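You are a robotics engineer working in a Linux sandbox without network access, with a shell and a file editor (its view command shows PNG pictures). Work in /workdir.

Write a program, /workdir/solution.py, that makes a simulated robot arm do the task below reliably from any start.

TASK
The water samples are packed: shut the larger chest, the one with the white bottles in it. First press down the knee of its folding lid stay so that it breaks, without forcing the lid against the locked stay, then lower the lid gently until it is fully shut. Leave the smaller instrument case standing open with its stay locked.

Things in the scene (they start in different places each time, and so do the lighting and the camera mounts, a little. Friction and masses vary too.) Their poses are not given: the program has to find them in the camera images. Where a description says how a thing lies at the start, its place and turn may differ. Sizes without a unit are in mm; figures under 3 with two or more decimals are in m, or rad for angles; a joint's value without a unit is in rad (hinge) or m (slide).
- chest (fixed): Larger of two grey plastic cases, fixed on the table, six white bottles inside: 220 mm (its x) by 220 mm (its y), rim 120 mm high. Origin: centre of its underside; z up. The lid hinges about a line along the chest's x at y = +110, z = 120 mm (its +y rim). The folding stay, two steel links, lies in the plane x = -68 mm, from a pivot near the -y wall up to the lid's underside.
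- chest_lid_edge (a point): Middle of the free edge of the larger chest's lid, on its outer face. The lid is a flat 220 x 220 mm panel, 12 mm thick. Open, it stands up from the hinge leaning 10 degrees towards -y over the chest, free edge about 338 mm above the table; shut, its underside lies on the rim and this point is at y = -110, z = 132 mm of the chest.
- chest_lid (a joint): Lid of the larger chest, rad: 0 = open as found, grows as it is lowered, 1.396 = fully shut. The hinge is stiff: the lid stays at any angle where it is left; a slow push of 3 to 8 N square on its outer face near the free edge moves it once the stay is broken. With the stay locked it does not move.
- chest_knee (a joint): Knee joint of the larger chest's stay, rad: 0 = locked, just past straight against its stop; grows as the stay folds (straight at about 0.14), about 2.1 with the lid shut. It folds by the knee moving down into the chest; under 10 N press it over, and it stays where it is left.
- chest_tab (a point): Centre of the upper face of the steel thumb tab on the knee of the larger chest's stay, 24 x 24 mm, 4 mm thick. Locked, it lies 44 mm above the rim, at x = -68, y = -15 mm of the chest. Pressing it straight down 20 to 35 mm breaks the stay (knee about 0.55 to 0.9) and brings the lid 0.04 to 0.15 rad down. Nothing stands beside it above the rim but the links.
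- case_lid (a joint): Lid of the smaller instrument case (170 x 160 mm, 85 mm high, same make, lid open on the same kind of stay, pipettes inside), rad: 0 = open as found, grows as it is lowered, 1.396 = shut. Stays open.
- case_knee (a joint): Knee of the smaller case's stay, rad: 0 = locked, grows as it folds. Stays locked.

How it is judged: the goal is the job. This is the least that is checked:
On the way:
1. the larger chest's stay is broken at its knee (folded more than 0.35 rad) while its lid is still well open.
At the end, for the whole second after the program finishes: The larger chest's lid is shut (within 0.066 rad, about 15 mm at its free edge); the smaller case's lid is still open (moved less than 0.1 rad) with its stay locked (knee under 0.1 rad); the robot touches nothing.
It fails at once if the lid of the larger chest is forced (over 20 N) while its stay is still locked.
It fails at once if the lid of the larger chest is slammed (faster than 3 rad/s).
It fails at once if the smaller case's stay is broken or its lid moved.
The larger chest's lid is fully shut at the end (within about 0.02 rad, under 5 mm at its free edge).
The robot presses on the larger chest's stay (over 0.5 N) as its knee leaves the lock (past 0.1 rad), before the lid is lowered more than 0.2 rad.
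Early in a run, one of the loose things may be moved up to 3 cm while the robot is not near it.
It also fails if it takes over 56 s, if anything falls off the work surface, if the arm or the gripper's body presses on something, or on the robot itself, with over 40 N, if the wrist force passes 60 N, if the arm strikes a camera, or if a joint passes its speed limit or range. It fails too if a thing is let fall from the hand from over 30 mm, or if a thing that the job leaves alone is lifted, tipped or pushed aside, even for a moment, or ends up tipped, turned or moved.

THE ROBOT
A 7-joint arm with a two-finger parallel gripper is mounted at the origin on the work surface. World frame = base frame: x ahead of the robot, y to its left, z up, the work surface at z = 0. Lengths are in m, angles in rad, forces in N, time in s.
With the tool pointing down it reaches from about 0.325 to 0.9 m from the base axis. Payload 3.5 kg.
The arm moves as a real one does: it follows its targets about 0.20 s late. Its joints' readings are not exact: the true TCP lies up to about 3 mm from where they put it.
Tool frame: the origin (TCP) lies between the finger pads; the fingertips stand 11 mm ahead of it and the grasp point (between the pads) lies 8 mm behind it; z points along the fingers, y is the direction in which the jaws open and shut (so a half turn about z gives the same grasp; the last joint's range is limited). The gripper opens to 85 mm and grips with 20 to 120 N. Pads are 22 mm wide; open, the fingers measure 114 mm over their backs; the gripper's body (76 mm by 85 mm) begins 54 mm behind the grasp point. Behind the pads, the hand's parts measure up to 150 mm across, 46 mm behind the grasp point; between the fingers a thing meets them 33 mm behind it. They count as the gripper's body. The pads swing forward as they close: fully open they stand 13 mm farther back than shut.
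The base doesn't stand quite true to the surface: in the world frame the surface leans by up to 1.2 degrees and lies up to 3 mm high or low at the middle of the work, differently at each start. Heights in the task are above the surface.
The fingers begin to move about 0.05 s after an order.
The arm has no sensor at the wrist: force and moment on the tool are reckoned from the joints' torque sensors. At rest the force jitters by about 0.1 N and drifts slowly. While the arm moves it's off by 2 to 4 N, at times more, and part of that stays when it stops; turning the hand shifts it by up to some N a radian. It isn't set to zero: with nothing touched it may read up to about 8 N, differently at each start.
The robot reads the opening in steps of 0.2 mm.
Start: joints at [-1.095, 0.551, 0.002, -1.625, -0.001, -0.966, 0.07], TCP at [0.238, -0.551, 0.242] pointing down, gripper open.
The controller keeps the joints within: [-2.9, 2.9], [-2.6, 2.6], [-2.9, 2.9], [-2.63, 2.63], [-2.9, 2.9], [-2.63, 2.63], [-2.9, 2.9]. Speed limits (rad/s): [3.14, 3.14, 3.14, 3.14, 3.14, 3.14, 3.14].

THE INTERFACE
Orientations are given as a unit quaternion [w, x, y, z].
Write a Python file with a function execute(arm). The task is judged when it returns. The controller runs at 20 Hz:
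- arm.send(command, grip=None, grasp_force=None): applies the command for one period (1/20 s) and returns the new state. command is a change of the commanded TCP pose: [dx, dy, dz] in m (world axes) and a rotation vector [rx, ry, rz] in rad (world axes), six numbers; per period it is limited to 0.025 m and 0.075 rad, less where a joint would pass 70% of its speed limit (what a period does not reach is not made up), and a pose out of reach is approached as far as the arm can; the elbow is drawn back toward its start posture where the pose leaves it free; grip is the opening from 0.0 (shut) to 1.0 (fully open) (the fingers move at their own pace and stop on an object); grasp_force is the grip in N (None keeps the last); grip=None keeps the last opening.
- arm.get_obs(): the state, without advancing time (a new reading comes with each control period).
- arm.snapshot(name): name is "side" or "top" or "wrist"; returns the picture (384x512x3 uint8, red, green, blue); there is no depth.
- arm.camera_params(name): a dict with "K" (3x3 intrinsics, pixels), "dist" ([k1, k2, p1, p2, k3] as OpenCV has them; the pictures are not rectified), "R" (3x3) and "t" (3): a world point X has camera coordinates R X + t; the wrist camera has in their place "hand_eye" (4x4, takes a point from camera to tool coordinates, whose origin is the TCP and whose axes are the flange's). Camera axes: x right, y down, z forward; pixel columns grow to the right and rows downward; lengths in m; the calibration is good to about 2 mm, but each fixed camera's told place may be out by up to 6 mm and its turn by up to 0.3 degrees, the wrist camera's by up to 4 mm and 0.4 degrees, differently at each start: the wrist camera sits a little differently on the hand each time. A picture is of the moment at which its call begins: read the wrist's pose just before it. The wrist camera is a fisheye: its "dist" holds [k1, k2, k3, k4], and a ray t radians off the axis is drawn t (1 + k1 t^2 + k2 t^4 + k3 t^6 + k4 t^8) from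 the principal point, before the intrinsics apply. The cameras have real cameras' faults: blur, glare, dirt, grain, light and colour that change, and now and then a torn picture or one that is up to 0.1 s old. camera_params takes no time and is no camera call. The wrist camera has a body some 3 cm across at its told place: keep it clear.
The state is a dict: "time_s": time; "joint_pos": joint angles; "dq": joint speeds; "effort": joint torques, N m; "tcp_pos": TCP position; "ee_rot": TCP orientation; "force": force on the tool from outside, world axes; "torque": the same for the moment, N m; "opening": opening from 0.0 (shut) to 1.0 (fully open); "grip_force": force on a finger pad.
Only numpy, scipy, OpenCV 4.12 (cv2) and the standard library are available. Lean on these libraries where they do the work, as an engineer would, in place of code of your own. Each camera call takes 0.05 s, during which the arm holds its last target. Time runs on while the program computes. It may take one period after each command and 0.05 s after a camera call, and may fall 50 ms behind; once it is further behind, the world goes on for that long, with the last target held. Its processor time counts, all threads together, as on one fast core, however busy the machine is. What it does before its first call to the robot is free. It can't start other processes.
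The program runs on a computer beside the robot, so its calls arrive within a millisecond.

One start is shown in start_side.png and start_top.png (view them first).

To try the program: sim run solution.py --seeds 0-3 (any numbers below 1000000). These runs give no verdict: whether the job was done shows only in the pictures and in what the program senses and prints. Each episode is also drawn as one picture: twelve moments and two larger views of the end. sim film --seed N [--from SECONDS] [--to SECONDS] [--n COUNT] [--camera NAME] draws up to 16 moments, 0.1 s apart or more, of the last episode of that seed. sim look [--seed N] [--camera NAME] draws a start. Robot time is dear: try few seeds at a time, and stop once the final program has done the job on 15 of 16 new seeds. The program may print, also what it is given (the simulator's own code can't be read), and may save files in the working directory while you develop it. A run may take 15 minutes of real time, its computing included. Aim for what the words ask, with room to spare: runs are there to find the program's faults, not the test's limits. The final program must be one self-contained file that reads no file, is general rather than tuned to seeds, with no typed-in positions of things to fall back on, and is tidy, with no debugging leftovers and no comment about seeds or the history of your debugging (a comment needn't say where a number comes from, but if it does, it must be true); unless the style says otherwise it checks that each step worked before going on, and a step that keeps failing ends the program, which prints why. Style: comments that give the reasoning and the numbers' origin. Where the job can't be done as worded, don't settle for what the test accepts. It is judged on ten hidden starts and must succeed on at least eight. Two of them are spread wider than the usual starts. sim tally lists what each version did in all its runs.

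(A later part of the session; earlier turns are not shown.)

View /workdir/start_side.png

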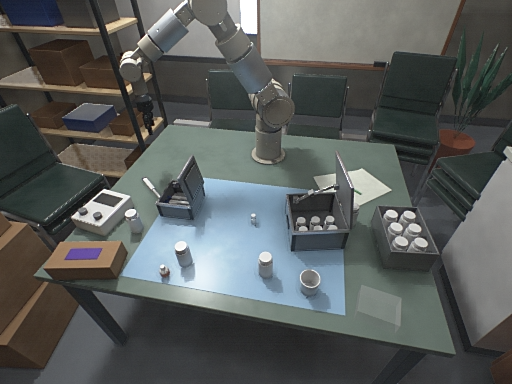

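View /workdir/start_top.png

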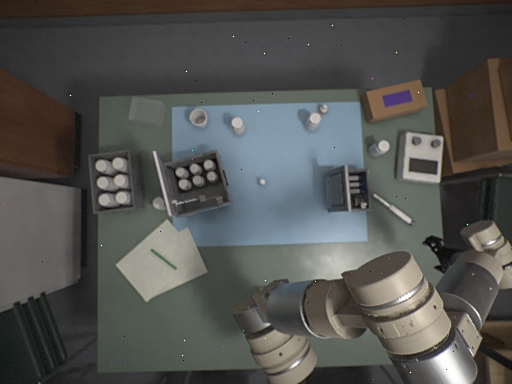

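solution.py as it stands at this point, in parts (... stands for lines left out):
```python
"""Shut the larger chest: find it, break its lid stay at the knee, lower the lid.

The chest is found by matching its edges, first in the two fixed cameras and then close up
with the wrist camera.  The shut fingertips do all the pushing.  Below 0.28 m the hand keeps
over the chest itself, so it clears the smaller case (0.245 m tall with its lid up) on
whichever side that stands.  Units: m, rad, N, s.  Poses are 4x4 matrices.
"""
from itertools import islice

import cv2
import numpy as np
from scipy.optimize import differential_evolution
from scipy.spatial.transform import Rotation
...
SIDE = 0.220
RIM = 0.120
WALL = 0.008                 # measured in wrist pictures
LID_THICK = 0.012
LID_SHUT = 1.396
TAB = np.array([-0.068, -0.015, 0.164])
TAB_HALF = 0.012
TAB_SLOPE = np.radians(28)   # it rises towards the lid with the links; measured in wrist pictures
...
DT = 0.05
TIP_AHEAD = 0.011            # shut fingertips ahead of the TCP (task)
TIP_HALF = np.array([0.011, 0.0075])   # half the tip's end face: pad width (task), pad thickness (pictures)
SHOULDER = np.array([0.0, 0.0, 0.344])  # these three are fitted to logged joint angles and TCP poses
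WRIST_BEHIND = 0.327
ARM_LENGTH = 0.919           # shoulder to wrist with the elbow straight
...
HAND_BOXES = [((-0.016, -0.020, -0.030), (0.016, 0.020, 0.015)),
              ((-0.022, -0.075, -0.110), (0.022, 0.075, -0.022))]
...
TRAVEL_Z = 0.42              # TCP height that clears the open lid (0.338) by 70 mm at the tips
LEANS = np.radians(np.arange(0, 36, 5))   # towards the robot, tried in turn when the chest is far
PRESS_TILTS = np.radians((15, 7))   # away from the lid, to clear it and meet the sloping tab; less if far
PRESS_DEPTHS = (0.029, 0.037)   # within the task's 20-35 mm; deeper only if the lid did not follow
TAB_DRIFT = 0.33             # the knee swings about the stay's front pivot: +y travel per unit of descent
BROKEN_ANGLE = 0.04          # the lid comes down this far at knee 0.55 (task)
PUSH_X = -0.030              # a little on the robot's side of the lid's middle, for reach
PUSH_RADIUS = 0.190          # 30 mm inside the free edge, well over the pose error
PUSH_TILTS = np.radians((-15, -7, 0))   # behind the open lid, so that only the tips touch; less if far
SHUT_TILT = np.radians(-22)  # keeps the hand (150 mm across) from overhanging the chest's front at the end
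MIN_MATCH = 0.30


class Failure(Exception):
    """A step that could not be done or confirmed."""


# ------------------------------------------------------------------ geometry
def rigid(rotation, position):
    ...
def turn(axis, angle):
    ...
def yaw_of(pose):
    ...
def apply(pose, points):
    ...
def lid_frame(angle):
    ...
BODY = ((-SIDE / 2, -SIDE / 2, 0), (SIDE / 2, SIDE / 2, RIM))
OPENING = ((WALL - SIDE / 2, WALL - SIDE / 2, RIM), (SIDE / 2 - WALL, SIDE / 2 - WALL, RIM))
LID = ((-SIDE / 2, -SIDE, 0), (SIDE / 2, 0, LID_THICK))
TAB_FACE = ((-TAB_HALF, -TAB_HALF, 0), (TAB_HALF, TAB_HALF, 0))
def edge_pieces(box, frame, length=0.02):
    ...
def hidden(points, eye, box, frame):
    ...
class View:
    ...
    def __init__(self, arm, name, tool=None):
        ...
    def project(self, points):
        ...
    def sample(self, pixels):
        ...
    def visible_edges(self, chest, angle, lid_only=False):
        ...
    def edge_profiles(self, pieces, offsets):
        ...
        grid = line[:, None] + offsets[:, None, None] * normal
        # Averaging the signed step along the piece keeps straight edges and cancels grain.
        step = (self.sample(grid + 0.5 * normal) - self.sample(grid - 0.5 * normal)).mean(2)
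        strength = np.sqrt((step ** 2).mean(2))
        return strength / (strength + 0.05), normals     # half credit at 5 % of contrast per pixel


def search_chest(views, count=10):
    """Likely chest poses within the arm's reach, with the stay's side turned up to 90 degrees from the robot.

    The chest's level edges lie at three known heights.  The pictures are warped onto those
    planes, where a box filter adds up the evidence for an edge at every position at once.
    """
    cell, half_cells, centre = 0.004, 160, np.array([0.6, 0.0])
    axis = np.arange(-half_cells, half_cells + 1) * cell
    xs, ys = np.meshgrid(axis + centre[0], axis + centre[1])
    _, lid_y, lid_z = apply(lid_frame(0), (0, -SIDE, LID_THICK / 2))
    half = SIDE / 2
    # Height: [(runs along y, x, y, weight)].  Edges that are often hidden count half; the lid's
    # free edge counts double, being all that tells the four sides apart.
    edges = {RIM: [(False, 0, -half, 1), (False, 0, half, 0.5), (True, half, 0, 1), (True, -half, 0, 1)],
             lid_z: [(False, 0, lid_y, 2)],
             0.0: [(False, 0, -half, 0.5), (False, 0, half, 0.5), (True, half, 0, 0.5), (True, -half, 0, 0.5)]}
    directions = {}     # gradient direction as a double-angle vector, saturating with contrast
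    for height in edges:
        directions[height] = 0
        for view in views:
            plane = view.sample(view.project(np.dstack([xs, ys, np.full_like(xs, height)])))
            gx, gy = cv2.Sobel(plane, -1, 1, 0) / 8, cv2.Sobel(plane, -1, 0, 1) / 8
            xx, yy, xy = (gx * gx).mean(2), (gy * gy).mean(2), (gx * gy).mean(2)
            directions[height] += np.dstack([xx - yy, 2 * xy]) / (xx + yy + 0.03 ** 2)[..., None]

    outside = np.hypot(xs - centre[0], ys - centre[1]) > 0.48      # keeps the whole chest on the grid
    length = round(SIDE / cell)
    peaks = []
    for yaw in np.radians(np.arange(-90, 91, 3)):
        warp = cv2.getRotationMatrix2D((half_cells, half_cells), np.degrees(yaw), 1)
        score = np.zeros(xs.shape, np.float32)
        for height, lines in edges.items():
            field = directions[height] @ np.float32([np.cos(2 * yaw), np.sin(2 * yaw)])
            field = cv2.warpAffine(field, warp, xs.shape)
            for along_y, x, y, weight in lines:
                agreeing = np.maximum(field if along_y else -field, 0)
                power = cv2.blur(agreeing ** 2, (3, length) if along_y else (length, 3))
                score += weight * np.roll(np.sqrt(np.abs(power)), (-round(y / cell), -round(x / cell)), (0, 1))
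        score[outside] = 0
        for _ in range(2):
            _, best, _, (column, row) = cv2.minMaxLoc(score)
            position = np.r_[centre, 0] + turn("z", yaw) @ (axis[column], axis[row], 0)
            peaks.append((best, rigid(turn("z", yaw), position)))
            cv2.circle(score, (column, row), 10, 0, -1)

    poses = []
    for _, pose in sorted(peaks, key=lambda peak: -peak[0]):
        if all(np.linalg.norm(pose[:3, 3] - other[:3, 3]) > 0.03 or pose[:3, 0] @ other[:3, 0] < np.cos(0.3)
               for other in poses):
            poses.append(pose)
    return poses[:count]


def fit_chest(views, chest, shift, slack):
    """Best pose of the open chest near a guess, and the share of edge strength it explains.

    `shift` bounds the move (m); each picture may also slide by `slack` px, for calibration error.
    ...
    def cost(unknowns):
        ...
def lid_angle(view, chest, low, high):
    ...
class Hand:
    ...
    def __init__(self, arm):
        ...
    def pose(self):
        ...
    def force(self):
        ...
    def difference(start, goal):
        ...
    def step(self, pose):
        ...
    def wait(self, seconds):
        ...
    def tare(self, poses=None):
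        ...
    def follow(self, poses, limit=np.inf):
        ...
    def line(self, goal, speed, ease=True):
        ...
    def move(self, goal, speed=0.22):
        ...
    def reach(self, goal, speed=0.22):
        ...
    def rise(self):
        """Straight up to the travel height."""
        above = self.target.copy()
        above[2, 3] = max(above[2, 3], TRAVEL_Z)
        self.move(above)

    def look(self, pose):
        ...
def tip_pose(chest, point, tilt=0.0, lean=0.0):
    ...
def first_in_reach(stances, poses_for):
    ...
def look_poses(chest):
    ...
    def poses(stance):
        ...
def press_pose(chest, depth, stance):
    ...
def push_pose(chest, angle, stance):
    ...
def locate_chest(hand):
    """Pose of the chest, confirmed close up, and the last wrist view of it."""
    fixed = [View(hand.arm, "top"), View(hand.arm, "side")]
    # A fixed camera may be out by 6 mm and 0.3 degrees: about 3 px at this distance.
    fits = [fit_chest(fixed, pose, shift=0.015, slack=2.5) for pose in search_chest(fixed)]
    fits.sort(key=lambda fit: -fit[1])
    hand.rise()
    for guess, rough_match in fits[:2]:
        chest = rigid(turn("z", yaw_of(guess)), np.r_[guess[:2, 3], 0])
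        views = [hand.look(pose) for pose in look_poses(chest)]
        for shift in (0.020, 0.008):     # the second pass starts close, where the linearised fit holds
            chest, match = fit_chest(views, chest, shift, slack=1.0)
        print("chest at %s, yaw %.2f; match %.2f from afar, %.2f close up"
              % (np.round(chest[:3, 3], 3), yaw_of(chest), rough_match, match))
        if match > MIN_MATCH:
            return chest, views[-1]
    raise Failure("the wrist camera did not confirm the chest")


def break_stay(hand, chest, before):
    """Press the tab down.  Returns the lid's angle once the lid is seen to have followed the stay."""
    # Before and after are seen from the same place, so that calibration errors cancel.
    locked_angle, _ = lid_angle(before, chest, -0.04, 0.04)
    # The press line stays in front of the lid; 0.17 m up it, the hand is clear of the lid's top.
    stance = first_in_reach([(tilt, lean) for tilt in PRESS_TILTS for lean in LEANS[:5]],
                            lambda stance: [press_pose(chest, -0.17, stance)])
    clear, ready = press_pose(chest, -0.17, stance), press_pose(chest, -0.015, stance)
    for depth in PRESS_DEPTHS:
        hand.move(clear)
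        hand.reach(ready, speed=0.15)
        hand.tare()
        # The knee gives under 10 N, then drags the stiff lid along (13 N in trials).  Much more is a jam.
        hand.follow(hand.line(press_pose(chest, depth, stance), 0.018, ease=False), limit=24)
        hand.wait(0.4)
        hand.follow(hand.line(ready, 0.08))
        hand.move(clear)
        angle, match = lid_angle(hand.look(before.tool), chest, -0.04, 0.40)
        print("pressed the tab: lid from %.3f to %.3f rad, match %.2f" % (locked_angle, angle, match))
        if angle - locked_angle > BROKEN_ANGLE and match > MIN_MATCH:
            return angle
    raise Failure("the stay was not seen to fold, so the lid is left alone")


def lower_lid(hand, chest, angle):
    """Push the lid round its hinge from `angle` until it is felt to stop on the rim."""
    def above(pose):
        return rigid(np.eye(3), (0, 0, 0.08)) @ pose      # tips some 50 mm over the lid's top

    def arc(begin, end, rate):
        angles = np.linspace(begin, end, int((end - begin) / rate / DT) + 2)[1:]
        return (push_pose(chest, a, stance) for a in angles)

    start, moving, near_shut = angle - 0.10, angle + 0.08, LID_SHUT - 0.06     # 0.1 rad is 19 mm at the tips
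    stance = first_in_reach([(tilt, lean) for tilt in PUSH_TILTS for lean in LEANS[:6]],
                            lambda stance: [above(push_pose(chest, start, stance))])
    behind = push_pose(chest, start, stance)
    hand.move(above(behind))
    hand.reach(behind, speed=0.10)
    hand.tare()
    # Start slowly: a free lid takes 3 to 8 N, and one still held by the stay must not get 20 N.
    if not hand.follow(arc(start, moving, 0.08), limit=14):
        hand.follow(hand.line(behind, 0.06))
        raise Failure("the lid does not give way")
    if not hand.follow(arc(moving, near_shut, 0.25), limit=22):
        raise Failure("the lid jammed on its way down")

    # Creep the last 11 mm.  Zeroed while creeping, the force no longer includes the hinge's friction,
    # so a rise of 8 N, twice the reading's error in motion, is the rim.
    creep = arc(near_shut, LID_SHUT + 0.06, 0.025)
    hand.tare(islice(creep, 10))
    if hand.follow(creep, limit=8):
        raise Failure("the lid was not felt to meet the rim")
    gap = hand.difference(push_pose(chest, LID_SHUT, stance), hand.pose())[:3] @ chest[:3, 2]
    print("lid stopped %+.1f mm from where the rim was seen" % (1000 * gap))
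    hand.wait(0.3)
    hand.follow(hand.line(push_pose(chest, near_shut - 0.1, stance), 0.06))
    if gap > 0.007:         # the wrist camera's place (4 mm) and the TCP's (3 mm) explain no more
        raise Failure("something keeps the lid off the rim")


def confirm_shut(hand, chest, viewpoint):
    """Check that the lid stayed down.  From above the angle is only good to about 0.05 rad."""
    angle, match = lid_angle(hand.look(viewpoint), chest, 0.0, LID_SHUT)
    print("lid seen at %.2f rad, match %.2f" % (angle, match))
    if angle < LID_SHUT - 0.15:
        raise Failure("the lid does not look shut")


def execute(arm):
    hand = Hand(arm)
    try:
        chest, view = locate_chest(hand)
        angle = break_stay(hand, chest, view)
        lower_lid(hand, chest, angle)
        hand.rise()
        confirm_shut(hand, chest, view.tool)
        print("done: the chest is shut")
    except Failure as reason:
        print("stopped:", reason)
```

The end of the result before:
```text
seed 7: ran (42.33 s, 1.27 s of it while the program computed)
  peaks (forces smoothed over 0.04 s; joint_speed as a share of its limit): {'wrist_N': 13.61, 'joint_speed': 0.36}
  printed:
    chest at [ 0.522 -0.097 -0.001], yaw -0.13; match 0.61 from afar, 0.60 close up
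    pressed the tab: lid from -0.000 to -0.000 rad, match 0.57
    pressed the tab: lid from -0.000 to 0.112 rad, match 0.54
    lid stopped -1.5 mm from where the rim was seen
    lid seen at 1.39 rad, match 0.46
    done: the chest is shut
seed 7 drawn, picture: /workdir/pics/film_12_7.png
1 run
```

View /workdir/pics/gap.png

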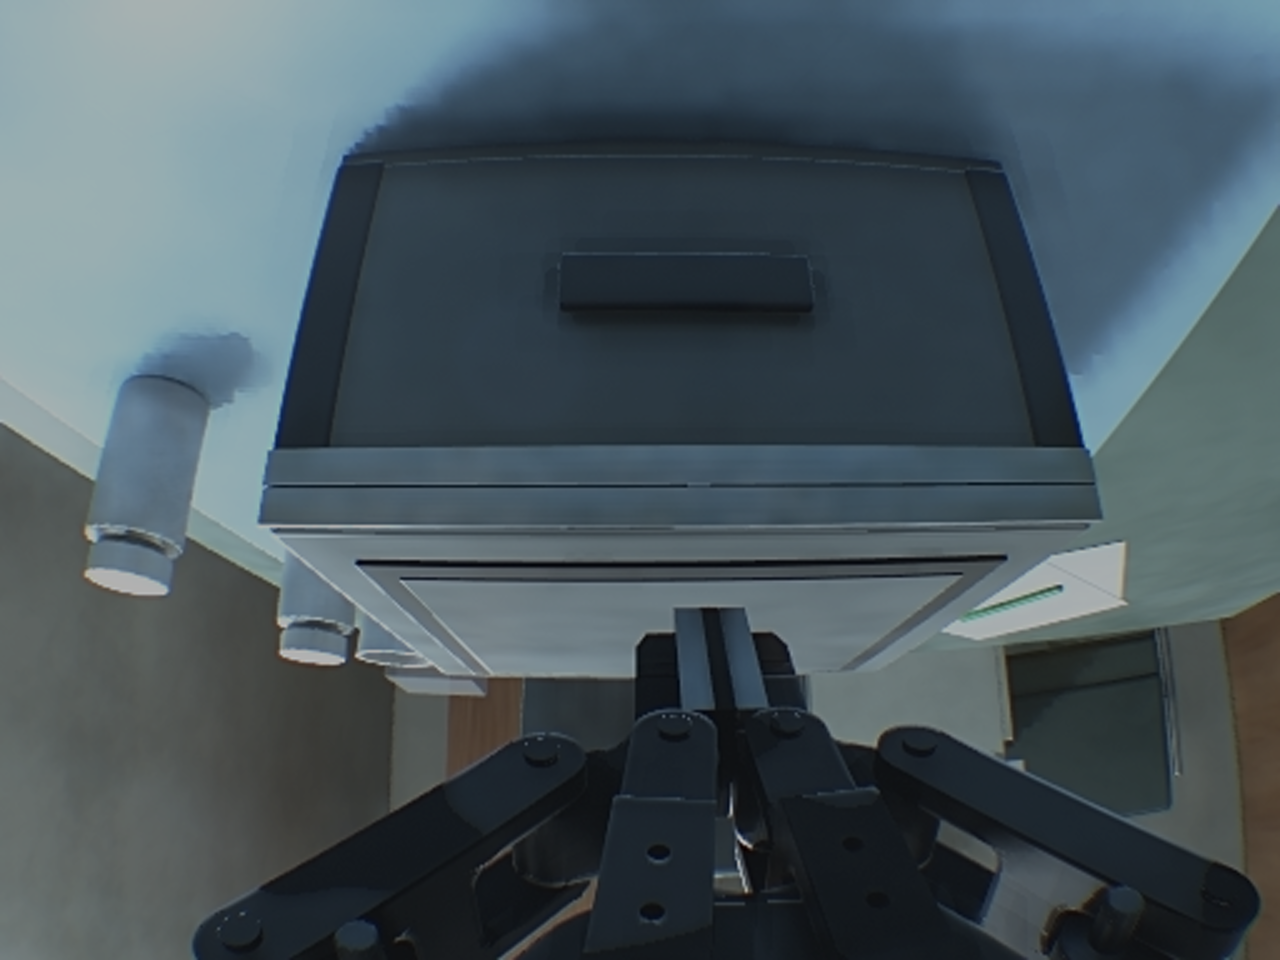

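```bash
cd /workdir; python3 - <<'E'
s=open('solution.py').read()
def rep(a,b):
    global s
    assert s.count(a)==1,a
    s=s.replace(a,b)
rep('''with the wrist camera.  The shut fingertips do all the pushing.  Below 0.28 m the hand keeps
over the chest itself, so it clears the smaller case (0.245 m tall with its lid up) on
whichever side that stands.  Units: m, rad, N, s.  Poses are 4x4 matrices.''','''with the wrist camera.  The shut fingertips do all the pushing.  The smaller case (0.245 m tall
with its lid up) is not located: the hand comes down that low only over the chest itself,
overhanging it by 3 cm at most.  Units: m, rad, N, s.  Poses are 4x4 matrices.''')
rep("# keeps the hand (150 mm across) from overhanging the chest's front at the end","# towards the hinge: keeps the hand (150 mm across) back from the chest's front")
rep("MIN_MATCH = 0.30\n","""# In trial pictures, even darkened or washed out, the chest matched by over 0.35 and the lid by over 0.32.
MIN_CHEST_MATCH = 0.30
MIN_LID_MATCH = 0.25
""")
rep('''    poses = []
    for _, pose in sorted(peaks, key=lambda peak: -peak[0]):
        if all(np.linalg.norm(pose[:3, 3] - other[:3, 3]) > 0.03 or pose[:3, 0] @ other[:3, 0] < np.cos(0.3)
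               for other in poses):
            poses.append(pose)
    return poses[:count]
''','''    return best_distinct(peaks)[:count]
''')
rep("peaks.append((best, rigid(turn(\"z\", yaw), position)))","peaks.append((rigid(turn(\"z\", yaw), position), best))")
rep("0, -1)\n\n    return best_distinct","0, -1)\n    return best_distinct")
rep('''def search_chest(''','''def best_distinct(scored):
    """The poses of (pose, score) pairs, best first, without those within 3 cm and 0.3 rad of a better one."""
    poses = []
    for pose, _ in sorted(scored, key=lambda pair: -pair[1]):
        if all(np.linalg.norm(pose[:3, 3] - other[:3, 3]) > 0.03 or pose[:3, 0] @ other[:3, 0] < np.cos(0.3)
               for other in poses):
            poses.append(pose)
    return poses


def search_chest(''')
rep("    fits.sort(key=lambda fit: -fit[1])\n","")
rep("for guess, rough_match in fits[:2]:","for guess in best_distinct(fits)[:2]:")
rep('''        print("chest at %s, yaw %.2f; match %.2f from afar, %.2f close up"
              % (np.round(chest[:3, 3], 3), yaw_of(chest), rough_match, match))
        if match > MIN_MATCH:''','''        # The body is square, so a quarter turn also matches well; the right pose has to beat it.
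        rival = max(fit_chest(views, chest @ rigid(turn("z", angle), 0), 0.008, slack=1.0)[1]
                    for angle in (np.pi / 2, -np.pi / 2))
        print("chest at %s, yaw %.2f: match %.2f, quarter-turned %.2f"
              % (np.round(chest[:3, 3], 3), yaw_of(chest), match, rival))
        if match > max(MIN_CHEST_MATCH, rival):''')
rep("and match > MIN_MATCH:","and match > MIN_LID_MATCH:")
rep('''        """Straight up to the travel height."""
        above = self.target.copy()
        above[2, 3] = max(above[2, 3], TRAVEL_Z)
        self.move(above)''','''        """Straight up to the travel height.  No force limit: this is also how the hand leaves the lid."""
        above = self.target.copy()
        above[2, 3] = max(above[2, 3], TRAVEL_Z)
        self.follow(self.line(above, 0.20))''')
i=s.index("    start, moving, near_shut");j=s.index("def confirm_shut")
s=s[:i]+'''    start, moving, near_shut = angle - 0.08, angle + 0.05, LID_SHUT - 0.06     # 0.01 rad is 1.9 mm at the tips
    stance = first_in_reach([(tilt, lean) for tilt in PUSH_TILTS for lean in LEANS[:6]],
                            lambda stance: [above(push_pose(chest, start, stance))])
    behind = push_pose(chest, start, stance)
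    hand.move(above(behind))
    hand.reach(behind, speed=0.10)
    hand.tare()
    try:
        # Start at a creep: a free lid takes 3 to 8 N, and one still held by the stay must not get 20 N.
        if not hand.follow(arc(start, moving, 0.035), limit=14):
            raise Failure("the lid does not give way")
        if not hand.follow(arc(moving, near_shut, 0.25), limit=22):      # a twelfth of the slamming speed
            raise Failure("the lid jammed on its way down")
        # Creep the last 11 mm.  Zeroed while creeping, the force no longer includes the hinge's
        # friction, so a rise of 8 N, twice the reading's error in motion, is the rim.
        creep = arc(near_shut, LID_SHUT + 0.06, 0.025)
        hand.tare(islice(creep, 10))
        if hand.follow(creep, limit=8):
            raise Failure("the lid was not felt to meet the rim")
        gap = hand.difference(push_pose(chest, LID_SHUT, stance), hand.pose())[:3] @ chest[:3, 2]
        print("lid stopped %+.1f mm from where the rim was seen" % (1000 * gap))
        if gap > 0.007:         # the wrist camera's place (4 mm) and the TCP's (3 mm) explain no more
            raise Failure("something keeps the lid off the rim")
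        hand.wait(0.3)
    finally:
        hand.rise()             # the lid slopes away below the tips, so straight up lets go of it


'''+s[j:]
rep("        hand.rise()\n        confirm_shut","        confirm_shut")
rep('''until it is felt to stop on the rim."""''','''until it is felt to stop on the rim, then let go."""''')
open('solution.py','w').write(s)
E
cat solution.py; awk 'length>120' solution.py; sim run solution.py --seeds 100-107
```

```text
"""Shut the larger chest: find it, break its lid stay at the knee, lower the lid.

The chest is found by matching its edges, first in the two fixed cameras and then close up
with the wrist camera.  The shut fingertips do all the pushing.  The smaller case (0.245 m tall
with its lid up) is not located: the hand comes down that low only over the chest itself,
overhanging it by 3 cm at most.  Units: m, rad, N, s.  Poses are 4x4 matrices.
"""
from itertools import islice

import cv2
import numpy as np
from scipy.optimize import differential_evolution
from scipy.spatial.transform import Rotation

# ---- The chest, in its own frame (from the task unless noted) ----
SIDE = 0.220
RIM = 0.120
WALL = 0.008                 # measured in wrist pictures
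LID_THICK = 0.012
LID_SHUT = 1.396
TAB = np.array([-0.068, -0.015, 0.164])
TAB_HALF = 0.012
TAB_SLOPE = np.radians(28)   # it rises towards the lid with the links; measured in wrist pictures

# ---- The robot ----
DT = 0.05
TIP_AHEAD = 0.011            # shut fingertips ahead of the TCP (task)
TIP_HALF = np.array([0.011, 0.0075])   # half the tip's end face: pad width (task), pad thickness (pictures)
SHOULDER = np.array([0.0, 0.0, 0.344])  # these three are fitted to logged joint angles and TCP poses
WRIST_BEHIND = 0.327
ARM_LENGTH = 0.919           # shoulder to wrist with the elbow straight
# Boxes in tool coordinates, with room for the hand-eye error, round what the wrist camera sees of the hand.
HAND_BOXES = [((-0.016, -0.020, -0.030), (0.016, 0.020, 0.015)),
              ((-0.022, -0.075, -0.110), (0.022, 0.075, -0.022))]

# ---- The plan ----
TRAVEL_Z = 0.42              # TCP height that clears the open lid (0.338) by 70 mm at the tips
LEANS = np.radians(np.arange(0, 36, 5))   # towards the robot, tried in turn when the chest is far
PRESS_TILTS = np.radians((15, 7))   # away from the lid, to clear it and meet the sloping tab; less if far
PRESS_DEPTHS = (0.029, 0.037)   # within the task's 20-35 mm; deeper only if the lid did not follow
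TAB_DRIFT = 0.33             # the knee swings about the stay's front pivot: +y travel per unit of descent
BROKEN_ANGLE = 0.04          # the lid comes down this far at knee 0.55 (task)
PUSH_X = -0.030              # a little on the robot's side of the lid's middle, for reach
PUSH_RADIUS = 0.190          # 30 mm inside the free edge, well over the pose error
PUSH_TILTS = np.radians((-15, -7, 0))   # behind the open lid, so that only the tips touch; less if far
SHUT_TILT = np.radians(-22)  # towards the hinge: keeps the hand (150 mm across) back from the chest's front
# In trial pictures, even darkened or washed out, the chest matched by over 0.35 and the lid by over 0.32.
MIN_CHEST_MATCH = 0.30
MIN_LID_MATCH = 0.25


class Failure(Exception):
    """A step that could not be done or confirmed."""


# ------------------------------------------------------------------ geometry

def rigid(rotation, position):
    pose = np.eye(4)
    pose[:3, :3], pose[:3, 3] = rotation, position
    return pose


def turn(axis, angle):
    return Rotation.from_euler(axis, angle).as_matrix()


def yaw_of(pose):
    return np.arctan2(pose[1, 0], pose[0, 0])


def apply(pose, points):
    return np.asarray(points) @ pose[:3, :3].T + pose[:3, 3]


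def lid_frame(angle):
    """Lid in the chest: origin on the hinge, the free edge at y = -SIDE, z out of the outer face."""
    return rigid(turn("x", angle - LID_SHUT), (0, SIDE / 2, RIM))


BODY = ((-SIDE / 2, -SIDE / 2, 0), (SIDE / 2, SIDE / 2, RIM))
OPENING = ((WALL - SIDE / 2, WALL - SIDE / 2, RIM), (SIDE / 2 - WALL, SIDE / 2 - WALL, RIM))
LID = ((-SIDE / 2, -SIDE, 0), (SIDE / 2, 0, LID_THICK))
TAB_FACE = ((-TAB_HALF, -TAB_HALF, 0), (TAB_HALF, TAB_HALF, 0))


def edge_pieces(box, frame, length=0.02):
    """The edges of a box cut into short pieces, as end points (n, 2, 3)."""
    size = np.subtract(box[1], box[0])
    pieces = []
    for axis in range(3):
        count = int(size[axis] / length)
        if count == 0:
            continue
        spans = [(box[0][k],) if k == axis else sorted({box[0][k], box[1][k]}) for k in range(3)]
        for start in np.stack(np.meshgrid(*spans), -1).reshape(-1, 3):
            knots = start + np.outer(np.linspace(0, size[axis], count + 1), np.eye(3)[axis])
            pieces.append(np.stack([knots[:-1], knots[1:]], 1))
    return apply(frame, np.concatenate(pieces))


def hidden(points, eye, box, frame):
    """Which points the box hides from the eye.  It is shrunk 0.5 mm so as not to hide its own edges."""
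    inverse = np.linalg.inv(frame)
    points = apply(inverse, points)
    ray = apply(inverse, eye) - points + 1e-12
    low, high = (np.add(box[0], 5e-4) - points) / ray, (np.subtract(box[1], 5e-4) - points) / ray
    enter, leave = np.minimum(low, high).max(1), np.maximum(low, high).min(1)
    return np.maximum(enter, 0) < np.minimum(leave, 1)


# ------------------------------------------------------------------ vision

class View:
    """One camera's picture of the still scene, with its projection."""

    def __init__(self, arm, name, tool=None):
        params = arm.camera_params(name)
        self.K, self.dist, self.tool = params["K"], np.asarray(params["dist"]), tool
        if tool is None:
            self.to_camera = rigid(params["R"], params["t"])
        else:
            self.to_camera = np.linalg.inv(tool @ params["hand_eye"])
        self.eye = np.linalg.inv(self.to_camera)[:3, 3]
        # The median of five drops torn pictures and most grain; the logarithm makes an edge's
        # strength independent of exposure, with an offset that keeps dark noise small.
        picture = np.median([arm.snapshot(name) for _ in range(5)], axis=0).astype(np.float32)
        self.image = np.log(cv2.GaussianBlur(picture, (0, 0), 0.8) + 20)

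    def project(self, points):
        local = apply(self.to_camera, points).reshape(-1, 1, 3)
        local[..., 2] = np.maximum(local[..., 2], 1e-3)
        zero = np.zeros(3)
        if self.tool is None:
            pixels, _ = cv2.projectPoints(local, zero, zero, self.K, self.dist)
        else:
            pixels, _ = cv2.fisheye.projectPoints(local, zero, zero, self.K, self.dist[:4])
        return pixels.reshape(*np.shape(points)[:-1], 2)

    def sample(self, pixels):
        flat = pixels.reshape(len(pixels), -1, 2).astype(np.float32)
        values = cv2.remap(self.image, flat, None, cv2.INTER_LINEAR, borderMode=cv2.BORDER_REPLICATE)
        return values.reshape(*pixels.shape[:-1], 3)

    def visible_edges(self, chest, angle, lid_only=False):
        """World end points of the chest's edge pieces that this camera can see, and their weights."""
        lid = chest @ lid_frame(angle)
        parts = [(edge_pieces(LID, lid), 1)]
        if not lid_only:
            parts.append((edge_pieces(BODY, chest), 1))
            # Close up, the rim's inner edge shows against the dark inside even when glare washes out
            # the outer one; and the tab, though small, is what the fingers have to hit.
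            close = self.tool is not None
            parts.append((edge_pieces(OPENING, chest), 2.5 if close else 1))
            if close:
                parts.append((edge_pieces(TAB_FACE, chest @ rigid(turn("x", TAB_SLOPE), TAB)), 5))
        pieces = np.concatenate([part for part, _ in parts])
        weights = np.concatenate([np.full(len(part), weight) for part, weight in parts])
        middles = pieces.mean(1)
        blockers = [(BODY, chest), (LID, lid)]
        if self.tool is not None:
            blockers += [(box, self.tool) for box in HAND_BOXES]
        seen = ~np.any([hidden(middles, self.eye, *blocker) for blocker in blockers], axis=0)
        ends = self.project(pieces)
        seen &= np.all((ends > 4) & (ends < np.subtract(self.image.shape[1::-1], 5)), axis=(1, 2))
        seen &= np.linalg.norm(ends[:, 1] - ends[:, 0], axis=1) > 1.5    # not seen end-on
        return pieces[seen], weights[seen]

    def edge_profiles(self, pieces, offsets):
        """Edge strength (0..1) of each piece when moved sideways by the offsets (px), and that direction."""
        ends = self.project(pieces)
        along = ends[:, 1] - ends[:, 0]
        normals = along[:, ::-1] * (1, -1) / np.linalg.norm(along, axis=1, keepdims=True)
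        line = ends[:, None, 0] + np.linspace(0.1, 0.9, 7)[:, None] * along[:, None]
        normal = normals[:, None, None]
        grid = line[:, None] + offsets[:, None, None] * normal
        # Averaging the signed step along the piece keeps straight edges and cancels grain.
        step = (self.sample(grid + 0.5 * normal) - self.sample(grid - 0.5 * normal)).mean(2)
        strength = np.sqrt((step ** 2).mean(2))
        return strength / (strength + 0.05), normals     # half credit at 5 % of contrast per pixel


def best_distinct(scored):
    """The poses of (pose, score) pairs, best first, without those within 3 cm and 0.3 rad of a better one."""
    poses = []
    for pose, _ in sorted(scored, key=lambda pair: -pair[1]):
        if all(np.linalg.norm(pose[:3, 3] - other[:3, 3]) > 0.03 or pose[:3, 0] @ other[:3, 0] < np.cos(0.3)
               for other in poses):
            poses.append(pose)
    return poses


def search_chest(views, count=10):
    """Likely chest poses within the arm's reach, with the stay's side turned up to 90 degrees from the robot.

    The chest's level edges lie at three known heights.  The pictures are warped onto those
    planes, where a box filter adds up the evidence for an edge at every position at once.
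    """
    cell, half_cells, centre = 0.004, 160, np.array([0.6, 0.0])
    axis = np.arange(-half_cells, half_cells + 1) * cell
    xs, ys = np.meshgrid(axis + centre[0], axis + centre[1])
    _, lid_y, lid_z = apply(lid_frame(0), (0, -SIDE, LID_THICK / 2))
    half = SIDE / 2
    # Height: [(runs along y, x, y, weight)].  Edges that are often hidden count half; the lid's
    # free edge counts double, being all that tells the four sides apart.
    edges = {RIM: [(False, 0, -half, 1), (False, 0, half, 0.5), (True, half, 0, 1), (True, -half, 0, 1)],
             lid_z: [(False, 0, lid_y, 2)],
             0.0: [(False, 0, -half, 0.5), (False, 0, half, 0.5), (True, half, 0, 0.5), (True, -half, 0, 0.5)]}
    directions = {}     # gradient direction as a double-angle vector, saturating with contrast
    for height in edges:
        directions[height] = 0
        for view in views:
            plane = view.sample(view.project(np.dstack([xs, ys, np.full_like(xs, height)])))
            gx, gy = cv2.Sobel(plane, -1, 1, 0) / 8, cv2.Sobel(plane, -1, 0, 1) / 8
            xx, yy, xy = (gx * gx).mean(2), (gy * gy).mean(2), (gx * gy).mean(2)
            directions[height] += np.dstack([xx - yy, 2 * xy]) / (xx + yy + 0.03 ** 2)[..., None]

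    outside = np.hypot(xs - centre[0], ys - centre[1]) > 0.48      # keeps the whole chest on the grid
    length = round(SIDE / cell)
    peaks = []
    for yaw in np.radians(np.arange(-90, 91, 3)):
        warp = cv2.getRotationMatrix2D((half_cells, half_cells), np.degrees(yaw), 1)
        score = np.zeros(xs.shape, np.float32)
        for height, lines in edges.items():
            field = directions[height] @ np.float32([np.cos(2 * yaw), np.sin(2 * yaw)])
            field = cv2.warpAffine(field, warp, xs.shape)
            for along_y, x, y, weight in lines:
                agreeing = np.maximum(field if along_y else -field, 0)
                power = cv2.blur(agreeing ** 2, (3, length) if along_y else (length, 3))
                score += weight * np.roll(np.sqrt(np.abs(power)), (-round(y / cell), -round(x / cell)), (0, 1))
        score[outside] = 0
        for _ in range(2):
            _, best, _, (column, row) = cv2.minMaxLoc(score)
            position = np.r_[centre, 0] + turn("z", yaw) @ (axis[column], axis[row], 0)
            peaks.append((rigid(turn("z", yaw), position), best))
            cv2.circle(score, (column, row), 10, 0, -1)
    return best_distinct(peaks)[:count]


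def fit_chest(views, chest, shift, slack):
    """Best pose of the open chest near a guess, and the share of edge strength it explains.

    `shift` bounds the move (m); each picture may also slide by `slack` px, for calibration error.
    The rim's inner and outer edges are only 8 mm apart and trap a local fit, so the search is global.
    """
    pivot = apply(chest, (0, 0, RIM))
    offsets = np.arange(-45, 45.1, 0.5)
    profiles, jacobians, weights = [], [], []
    for index, view in enumerate(views):
        pieces, weight = view.visible_edges(chest, 0.0)
        if len(pieces) == 0:
            return chest, 0.0
        profile, normals = view.edge_profiles(pieces, offsets)
        middles = pieces.mean(1)
        pixels = view.project(middles)
        motions = list(np.eye(3)) + [np.cross(axis, middles - pivot) for axis in np.eye(3)]
        jacobian = np.zeros((len(pieces), 6 + 2 * len(views)))      # sideways px per unit of each unknown
        for k, motion in enumerate(motions):
            jacobian[:, k] = ((view.project(middles + 1e-4 * motion) - pixels) * normals).sum(1) / 1e-4
        jacobian[:, 6 + 2 * index:8 + 2 * index] = normals
        profiles.append(profile)
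        jacobians.append(jacobian)
        weights.append(weight)
    profiles, jacobian, weights = np.concatenate(profiles), np.concatenate(jacobians), np.concatenate(weights)
    rows = np.arange(len(profiles))[:, None]
    # The table leans up to 1.2 degrees (0.021); the search's yaw is good to about one 3 degree step.
    limits = np.array([shift, shift, shift, 0.025, 0.025, 0.07] + [slack] * 2 * len(views))

    def cost(unknowns):
        place = np.clip((jacobian @ unknowns - offsets[0]) / 0.5, 0, len(offsets) - 1.001)
        low = place.astype(int)
        strength = profiles[rows, low] * (low + 1 - place) + profiles[rows, low + 1] * (place - low)
        tie_break = 0.005 * ((unknowns / limits[:, None]) ** 2).sum(0)
        return tie_break - weights @ strength / weights.sum()

    best = differential_evolution(cost, np.c_[-limits, limits], x0=np.zeros_like(limits), maxiter=120, tol=1e-3,
                                  recombination=0.9, vectorized=True, updating="deferred", polish=False, rng=0)
    rotation = Rotation.from_rotvec(best.x[3:6]).as_matrix()
    return rigid(rotation, pivot + best.x[:3] - rotation @ pivot) @ chest, -best.fun


def lid_angle(view, chest, low, high):
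    """Lid angle within [low, high] whose outline best matches the picture, and that match."""
    angles = np.arange(low, high, 0.004)
    matches = []
    for angle in angles:
        pieces, _ = view.visible_edges(chest, angle, lid_only=True)
        matches.append(view.edge_profiles(pieces, np.array([-1.0, 0.0, 1.0]))[0].mean() if len(pieces) else 0.0)
    return angles[np.argmax(matches)], max(matches)


# ------------------------------------------------------------------ motion

class Hand:
    """Moves the shut gripper along paths, keeping track of the commanded pose."""

    def __init__(self, arm):
< truncated lines 298-304 >
...scalar_first=True).as_matrix(), state["tcp_pos"])

    def force(self):
        return self.arm.get_obs()["force"] - self.bias

    @staticmethod
    def difference(start, goal):
        return np.r_[goal[:3, 3] - start[:3, 3], Rotation.from_matrix(goal[:3, :3] @ start[:3, :3].T).as_rotvec()]

    def step(self, pose):
        self.arm.send(self.difference(self.target, pose), grip=0.0, grasp_force=60)
        self.target = pose

    def wait(self, seconds):
        for _ in range(round(seconds / DT)):
            self.step(self.target)

    def tare(self, poses=None):
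        """Zero the force, at rest or while going through the poses."""
        readings = []
        for pose in poses or [self.target] * 4:
            self.step(pose)
            readings.append(self.arm.get_obs()["force"])
        self.bias = np.mean(readings, axis=0)

    def follow(self, poses, limit=np.inf):
        """Go through the poses, one a period.  Over `limit` N, go back to where the hand is and return False."""
        for pose in poses:
            self.step(pose)
            if np.linalg.norm(self.force()) > limit:
                self.step(self.pose())      # cancels the 0.2 s of travel the arm has yet to make
                return False
        return True

    def line(self, goal, speed, ease=True):
        """Poses along a straight line at a mean `speed`, turning at no more than a mean 0.7 rad/s."""
        start, change = self.target, self.difference(self.target, goal)
        seconds = max(np.linalg.norm(change[:3]) / speed, np.linalg.norm(change[3:]) / 0.7, 0.3)
        shares = np.linspace(0, 1, int(seconds / DT) + 2)[1:]
        if ease:
            shares = (1 - np.cos(np.pi * shares)) / 2
        return [rigid(Rotation.from_rotvec(share * change[3:]).as_matrix() @ start[:3, :3],
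                      start[:3, 3] + share * change[:3]) for share in shares]

    def move(self, goal, speed=0.22):
        """Move through free air.  The eased peak, 1.57 times the mean, stays under the 0.5 m/s command limit."""
        if not self.follow(self.line(goal, speed), limit=25):
            raise Failure("the hand met something on its way")

    def reach(self, goal, speed=0.22):
        """Move, come to rest, and make up whatever the controller dropped on the way."""
        for _ in range(3):
            self.move(goal, speed)
            self.wait(0.45)
            error = self.difference(self.pose(), goal)
            if np.linalg.norm(error[:3]) < 0.002 and np.linalg.norm(error[3:]) < 0.02:
                return
            self.target = self.pose()
        raise Failure("the arm cannot reach %s" % np.round(goal[:3, 3], 3))

    def rise(self):
        """Straight up to the travel height.  No force limit: this is also how the hand leaves the lid."""
        above = self.target.copy()
        above[2, 3] = max(above[2, 3], TRAVEL_Z)
        self.follow(self.line(above, 0.20))

    def look(self, pose):
        self.reach(pose)
        return View(self.arm, "wrist", self.pose())


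def tip_pose(chest, point, tilt=0.0, lean=0.0):
    """TCP pose with the fingertips at a point of the chest.

    The wrist camera is on the chest's +x side, clear of the lid.  `tilt` lays the hand over
    towards the chest's -y, `lean` towards its -x, the side the robot is on.
    """
    rotation = turn("x", tilt) @ turn("y", -lean) @ np.diag([1.0, -1.0, -1.0])
    return chest @ rigid(rotation, point - TIP_AHEAD * rotation[:, 2])


def first_in_reach(stances, poses_for):
    """The first stance (tilt, lean) with which all of poses_for(stance) leave the elbow bent."""
    for stretch in (0.955, 0.985):      # the elbow bent by 0.6 rad or, as a last resort, by 0.35
        for stance in stances:
            wrists = np.array([apply(pose, (0, 0, -WRIST_BEHIND)) for pose in poses_for(stance)])
            if np.linalg.norm(wrists - SHOULDER, axis=1).max() < stretch * ARM_LENGTH:
                return stance
    raise Failure("the chest is out of reach")


def look_poses(chest):
    """Two places for the wrist camera, 0.16 m apart for parallax, that show rim and lid past the fingers."""
    def poses(stance):
        # The hand draws back as it leans, so that the camera stays aimed at the chest.
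        back_y, back_x = 0.15 * np.tan(stance)
        return [tip_pose(chest, np.array([x - back_x, y - back_y, TRAVEL_Z - TIP_AHEAD]), *stance)
                for x, y in ((0.01, 0.06), (-0.05, -0.09))]

    off_radial = np.arctan2(chest[1, 3], chest[0, 3]) - yaw_of(chest)
    towards_robot = np.array([np.sin(off_radial), np.cos(off_radial)])
    return poses(first_in_reach([lean * towards_robot for lean in LEANS], poses))


def press_pose(chest, depth, stance):
    """TCP pose with the fingertips on the tab's line of travel, `depth` below its locked place."""
    return tip_pose(chest, TAB + depth * np.array([0, TAB_DRIFT, -1]), *stance)


def push_pose(chest, angle, stance):
    """TCP pose with the fingertips just touching the lid's outer face when that is at `angle`."""
    lid = lid_frame(angle)
    tilt, lean = np.interp(angle, (0, LID_SHUT), (stance[0], SHUT_TILT)), stance[1]
    face_axes = tip_pose(np.eye(4), np.zeros(3), tilt, lean)[:3, :2]
    corner = np.abs(lid[:3, 2] @ face_axes) @ TIP_HALF      # a corner of the tip's end face touches first
    return tip_pose(chest, apply(lid, (PUSH_X, -PUSH_RADIUS, LID_THICK + corner)), tilt, lean)


# ------------------------------------------------------------------ the job

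def locate_chest(hand):
    """Pose of the chest, confirmed close up, and the last wrist view of it."""
    fixed = [View(hand.arm, "top"), View(hand.arm, "side")]
    # A fixed camera may be out by 6 mm and 0.3 degrees: about 3 px at this distance.
    fits = [fit_chest(fixed, pose, shift=0.015, slack=2.5) for pose in search_chest(fixed)]
    hand.rise()
    for guess in best_distinct(fits)[:2]:
        chest = rigid(turn("z", yaw_of(guess)), np.r_[guess[:2, 3], 0])
        views = [hand.look(pose) for pose in look_poses(chest)]
        for shift in (0.020, 0.008):     # the second pass starts close, where the linearised fit holds
            chest, match = fit_chest(views, chest, shift, slack=1.0)
        # The body is square, so a quarter turn also matches well; the right pose has to beat it.
        rival = max(fit_chest(views, chest @ rigid(turn("z", angle), 0), 0.008, slack=1.0)[1]
                    for angle in (np.pi / 2, -np.pi / 2))
        print("chest at %s, yaw %.2f: match %.2f, quarter-turned %.2f"
              % (np.round(chest[:3, 3], 3), yaw_of(chest), match, rival))
        if match > max(MIN_CHEST_MATCH, rival):
            return chest, views[-1]
    raise Failure("the wrist camera did not confirm the chest")


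def break_stay(hand, chest, before):
    """Press the tab down.  Returns the lid's angle once the lid is seen to have followed the stay."""
    # Before and after are seen from the same place, so that calibration errors cancel.
    locked_angle, _ = lid_angle(before, chest, -0.04, 0.04)
    # The press line stays in front of the lid; 0.17 m up it, the hand is clear of the lid's top.
    stance = first_in_reach([(tilt, lean) for tilt in PRESS_TILTS for lean in LEANS[:5]],
                            lambda stance: [press_pose(chest, -0.17, stance)])
    clear, ready = press_pose(chest, -0.17, stance), press_pose(chest, -0.015, stance)
    for depth in PRESS_DEPTHS:
        hand.move(clear)
        hand.reach(ready, speed=0.15)
        hand.tare()
        # The knee gives under 10 N, then drags the stiff lid along (13 N in trials).  Much more is a jam.
        hand.follow(hand.line(press_pose(chest, depth, stance), 0.018, ease=False), limit=24)
        hand.wait(0.4)
        hand.follow(hand.line(ready, 0.08))
        hand.move(clear)
        angle, match = lid_angle(hand.look(before.tool), chest, -0.04, 0.40)
        print("pressed the tab: lid from %.3f to %.3f rad, match %.2f" % (locked_angle, angle, match))
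        if angle - locked_angle > BROKEN_ANGLE and match > MIN_LID_MATCH:
            return angle
    raise Failure("the stay was not seen to fold, so the lid is left alone")


def lower_lid(hand, chest, angle):
    """Push the lid round its hinge from `angle` until it is felt to stop on the rim, then let go."""
    def above(pose):
        return rigid(np.eye(3), (0, 0, 0.08)) @ pose      # tips some 50 mm over the lid's top

    def arc(begin, end, rate):
        angles = np.linspace(begin, end, int((end - begin) / rate / DT) + 2)[1:]
        return (push_pose(chest, a, stance) for a in angles)

    start, moving, near_shut = angle - 0.08, angle + 0.05, LID_SHUT - 0.06     # 0.01 rad is 1.9 mm at the tips
    stance = first_in_reach([(tilt, lean) for tilt in PUSH_TILTS for lean in LEANS[:6]],
                            lambda stance: [above(push_pose(chest, start, stance))])
    behind = push_pose(chest, start, stance)
    hand.move(above(behind))
    hand.reach(behind, speed=0.10)
    hand.tare()
    try:
        # Start at a creep: a free lid takes 3 to 8 N, and one still held by the stay must not get 20 N.
        if not hand.follow(arc(start, moving, 0.035), limit=14):
            raise Failure("the lid does not give way")
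        if not hand.follow(arc(moving, near_shut, 0.25), limit=22):      # a twelfth of the slamming speed
            raise Failure("the lid jammed on its way down")
        # Creep the last 11 mm.  Zeroed while creeping, the force no longer includes the hinge's
        # friction, so a rise of 8 N, twice the reading's error in motion, is the rim.
        creep = arc(near_shut, LID_SHUT + 0.06, 0.025)
        hand.tare(islice(creep, 10))
        if hand.follow(creep, limit=8):
            raise Failure("the lid was not felt to meet the rim")
        gap = hand.difference(push_pose(chest, LID_SHUT, stance), hand.pose())[:3] @ chest[:3, 2]
        print("lid stopped %+.1f mm from where the rim was seen" % (1000 * gap))
        if gap > 0.007:         # the wrist camera's place (4 mm) and the TCP's (3 mm) explain no more
            raise Failure("something keeps the lid off the rim")
        hand.wait(0.3)
    finally:
        hand.rise()             # the lid slopes away below the tips, so straight up lets go of it


def confirm_shut(hand, chest, viewpoint):
    """Check that the lid stayed down.  From above the angle is only good to about 0.05 rad."""
    angle, match = lid_angle(hand.look(viewpoint), chest, 0.0, LID_SHUT)
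    print("lid seen at %.2f rad, match %.2f" % (angle, match))
    if angle < LID_SHUT - 0.15:
        raise Failure("the lid does not look shut")


def execute(arm):
    hand = Hand(arm)
    try:
        chest, view = locate_chest(hand)
        angle = break_stay(hand, chest, view)
        lower_lid(hand, chest, angle)
        confirm_shut(hand, chest, view.tool)
        print("done: the chest is shut")
    except Failure as reason:
        print("stopped:", reason)
seed 100: ran (35.45 s, 1.45 s of it while the program computed)
  peaks (forces smoothed over 0.04 s; joint_speed as a share of its limit): {'wrist_N': 15.21, 'joint_speed': 0.3}
  printed:
    chest at [ 0.497  0.231 -0.001], yaw -0.19: match 0.65, quarter-turned 0.55
    pressed the tab: lid from -0.000 to 0.116 rad, match 0.56
    lid stopped -0.6 mm from where the rim was seen
    lid seen at 1.39 rad, match 0.52
    done: the chest is shut
seed 101: ran (34.18 s, 1.18 s of it while the program computed)
  peaks (forces smoothed over 0.04 s; joint_speed as a share of its limit): {'wrist_N': 12.07, 'joint_speed': 0.36}
  printed:
    chest at [ 0.507 -0.116  0.001], yaw -0.19: match 0.65, quarter-turned 0.56
    pressed the tab: lid from -0.004 to 0.084 rad, match 0.43
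    lid stopped -2.4 mm from where the rim was seen
    lid seen at 1.39 rad, match 0.49
    done: the chest is shut
seed 102: ran (34.64 s, 1.54 s of it while the program computed)
  peaks (forces smoothed over 0.04 s; joint_speed as a share of its limit): {'wrist_N': 14.23, 'joint_speed': 0.33}
  printed:
    chest at [ 0.475  0.249 -0.003], yaw 0.07: match 0.61, quarter-turned 0.47
    pressed the tab: lid from -0.004 to 0.136 rad, match 0.43
    lid stopped +2.5 mm from where the rim was seen
    lid seen at 1.39 rad, match 0.49
    done: the chest is shut
seed 103: ran (35.22 s, 1.82 s of it while the program computed)
  peaks (forces smoothed over 0.04 s; joint_speed as a share of its limit): {'wrist_N': 11.78, 'joint_speed': 0.35}
  printed:
    chest at [ 0.496 -0.362 -0.004], yaw 0.26: match 0.60, quarter-turned 0.48
    pressed the tab: lid from -0.004 to 0.096 rad, match 0.48
    lid stopped -0.4 mm from where the rim was seen
    lid seen at 1.39 rad, match 0.50
    done: the chest is shut
seed 104: ran (36.77 s, 1.92 s of it while the program computed)
  peaks (forces smoothed over 0.04 s; joint_speed as a share of its limit): {'wrist_N': 13.48, 'joint_speed': 0.29}
  printed:
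    chest at [0.562 0.308 0.004], yaw -0.01: match 0.65, quarter-turned 0.49
    pressed the tab: lid from -0.004 to 0.092 rad, match 0.48
    lid stopped -2.3 mm from where the rim was seen
    lid seen at 1.39 rad, match 0.45
    done: the chest is shut
seed 105: ran (36.38 s, 1.68 s of it while the program computed)
  peaks (forces smoothed over 0.04 s; joint_speed as a share of its limit): {'wrist_N': 12.62, 'joint_speed': 0.27}
  printed:
    chest at [0.607 0.258 0.003], yaw 0.05: match 0.64, quarter-turned 0.51
    pressed the tab: lid from -0.000 to 0.092 rad, match 0.54
    lid stopped -2.1 mm from where the rim was seen
    lid seen at 1.39 rad, match 0.44
    done: the chest is shut
seed 106: ran (34.12 s, 1.47 s of it while the program computed)
  peaks (forces smoothed over 0.04 s; joint_speed as a share of its limit): {'wrist_N': 12.61, 'joint_speed': 0.31}
  printed:
    chest at [ 0.565 -0.225 -0.001], yaw -0.10: match 0.65, quarter-turned 0.52
    pressed the tab: lid from -0.000 to 0.096 rad, match 0.54
    lid stopped -2.5 mm from where the rim was seen
    lid seen at 1.39 rad, match 0.54
    done: the chest is shut
seed 107: ran (34.91 s, 1.46 s of it while the program computed)
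  peaks (forces smoothed over 0.04 s; joint_speed as a share of its limit): {'wrist_N': 12.29, 'joint_speed': 0.29}
  printed:
    chest at [ 0.5    0.204 -0.003], yaw 0.11: match 0.62, quarter-turned 0.54
    pressed the tab: lid from -0.004 to 0.112 rad, match 0.50
    lid stopped +1.0 mm from where the rim was seen
    lid seen at 1.39 rad, match 0.50
    done: the chest is shut
seed 100 drawn, picture: /workdir/pics/film_20_100.png
seed 101 drawn, picture: /workdir/pics/film_20_101.png
seed 102 drawn, picture: /workdir/pics/film_20_102.png
seed 103 drawn, picture: /workdir/pics/film_20_103.png
seed 104 drawn, picture: /workdir/pics/film_20_104.png
seed 105 drawn, picture: /workdir/pics/film_20_105.png
seed 106 drawn, picture: /workdir/pics/film_20_106.png
seed 107 drawn, picture: /workdir/pics/film_20_107.png
8 run
```

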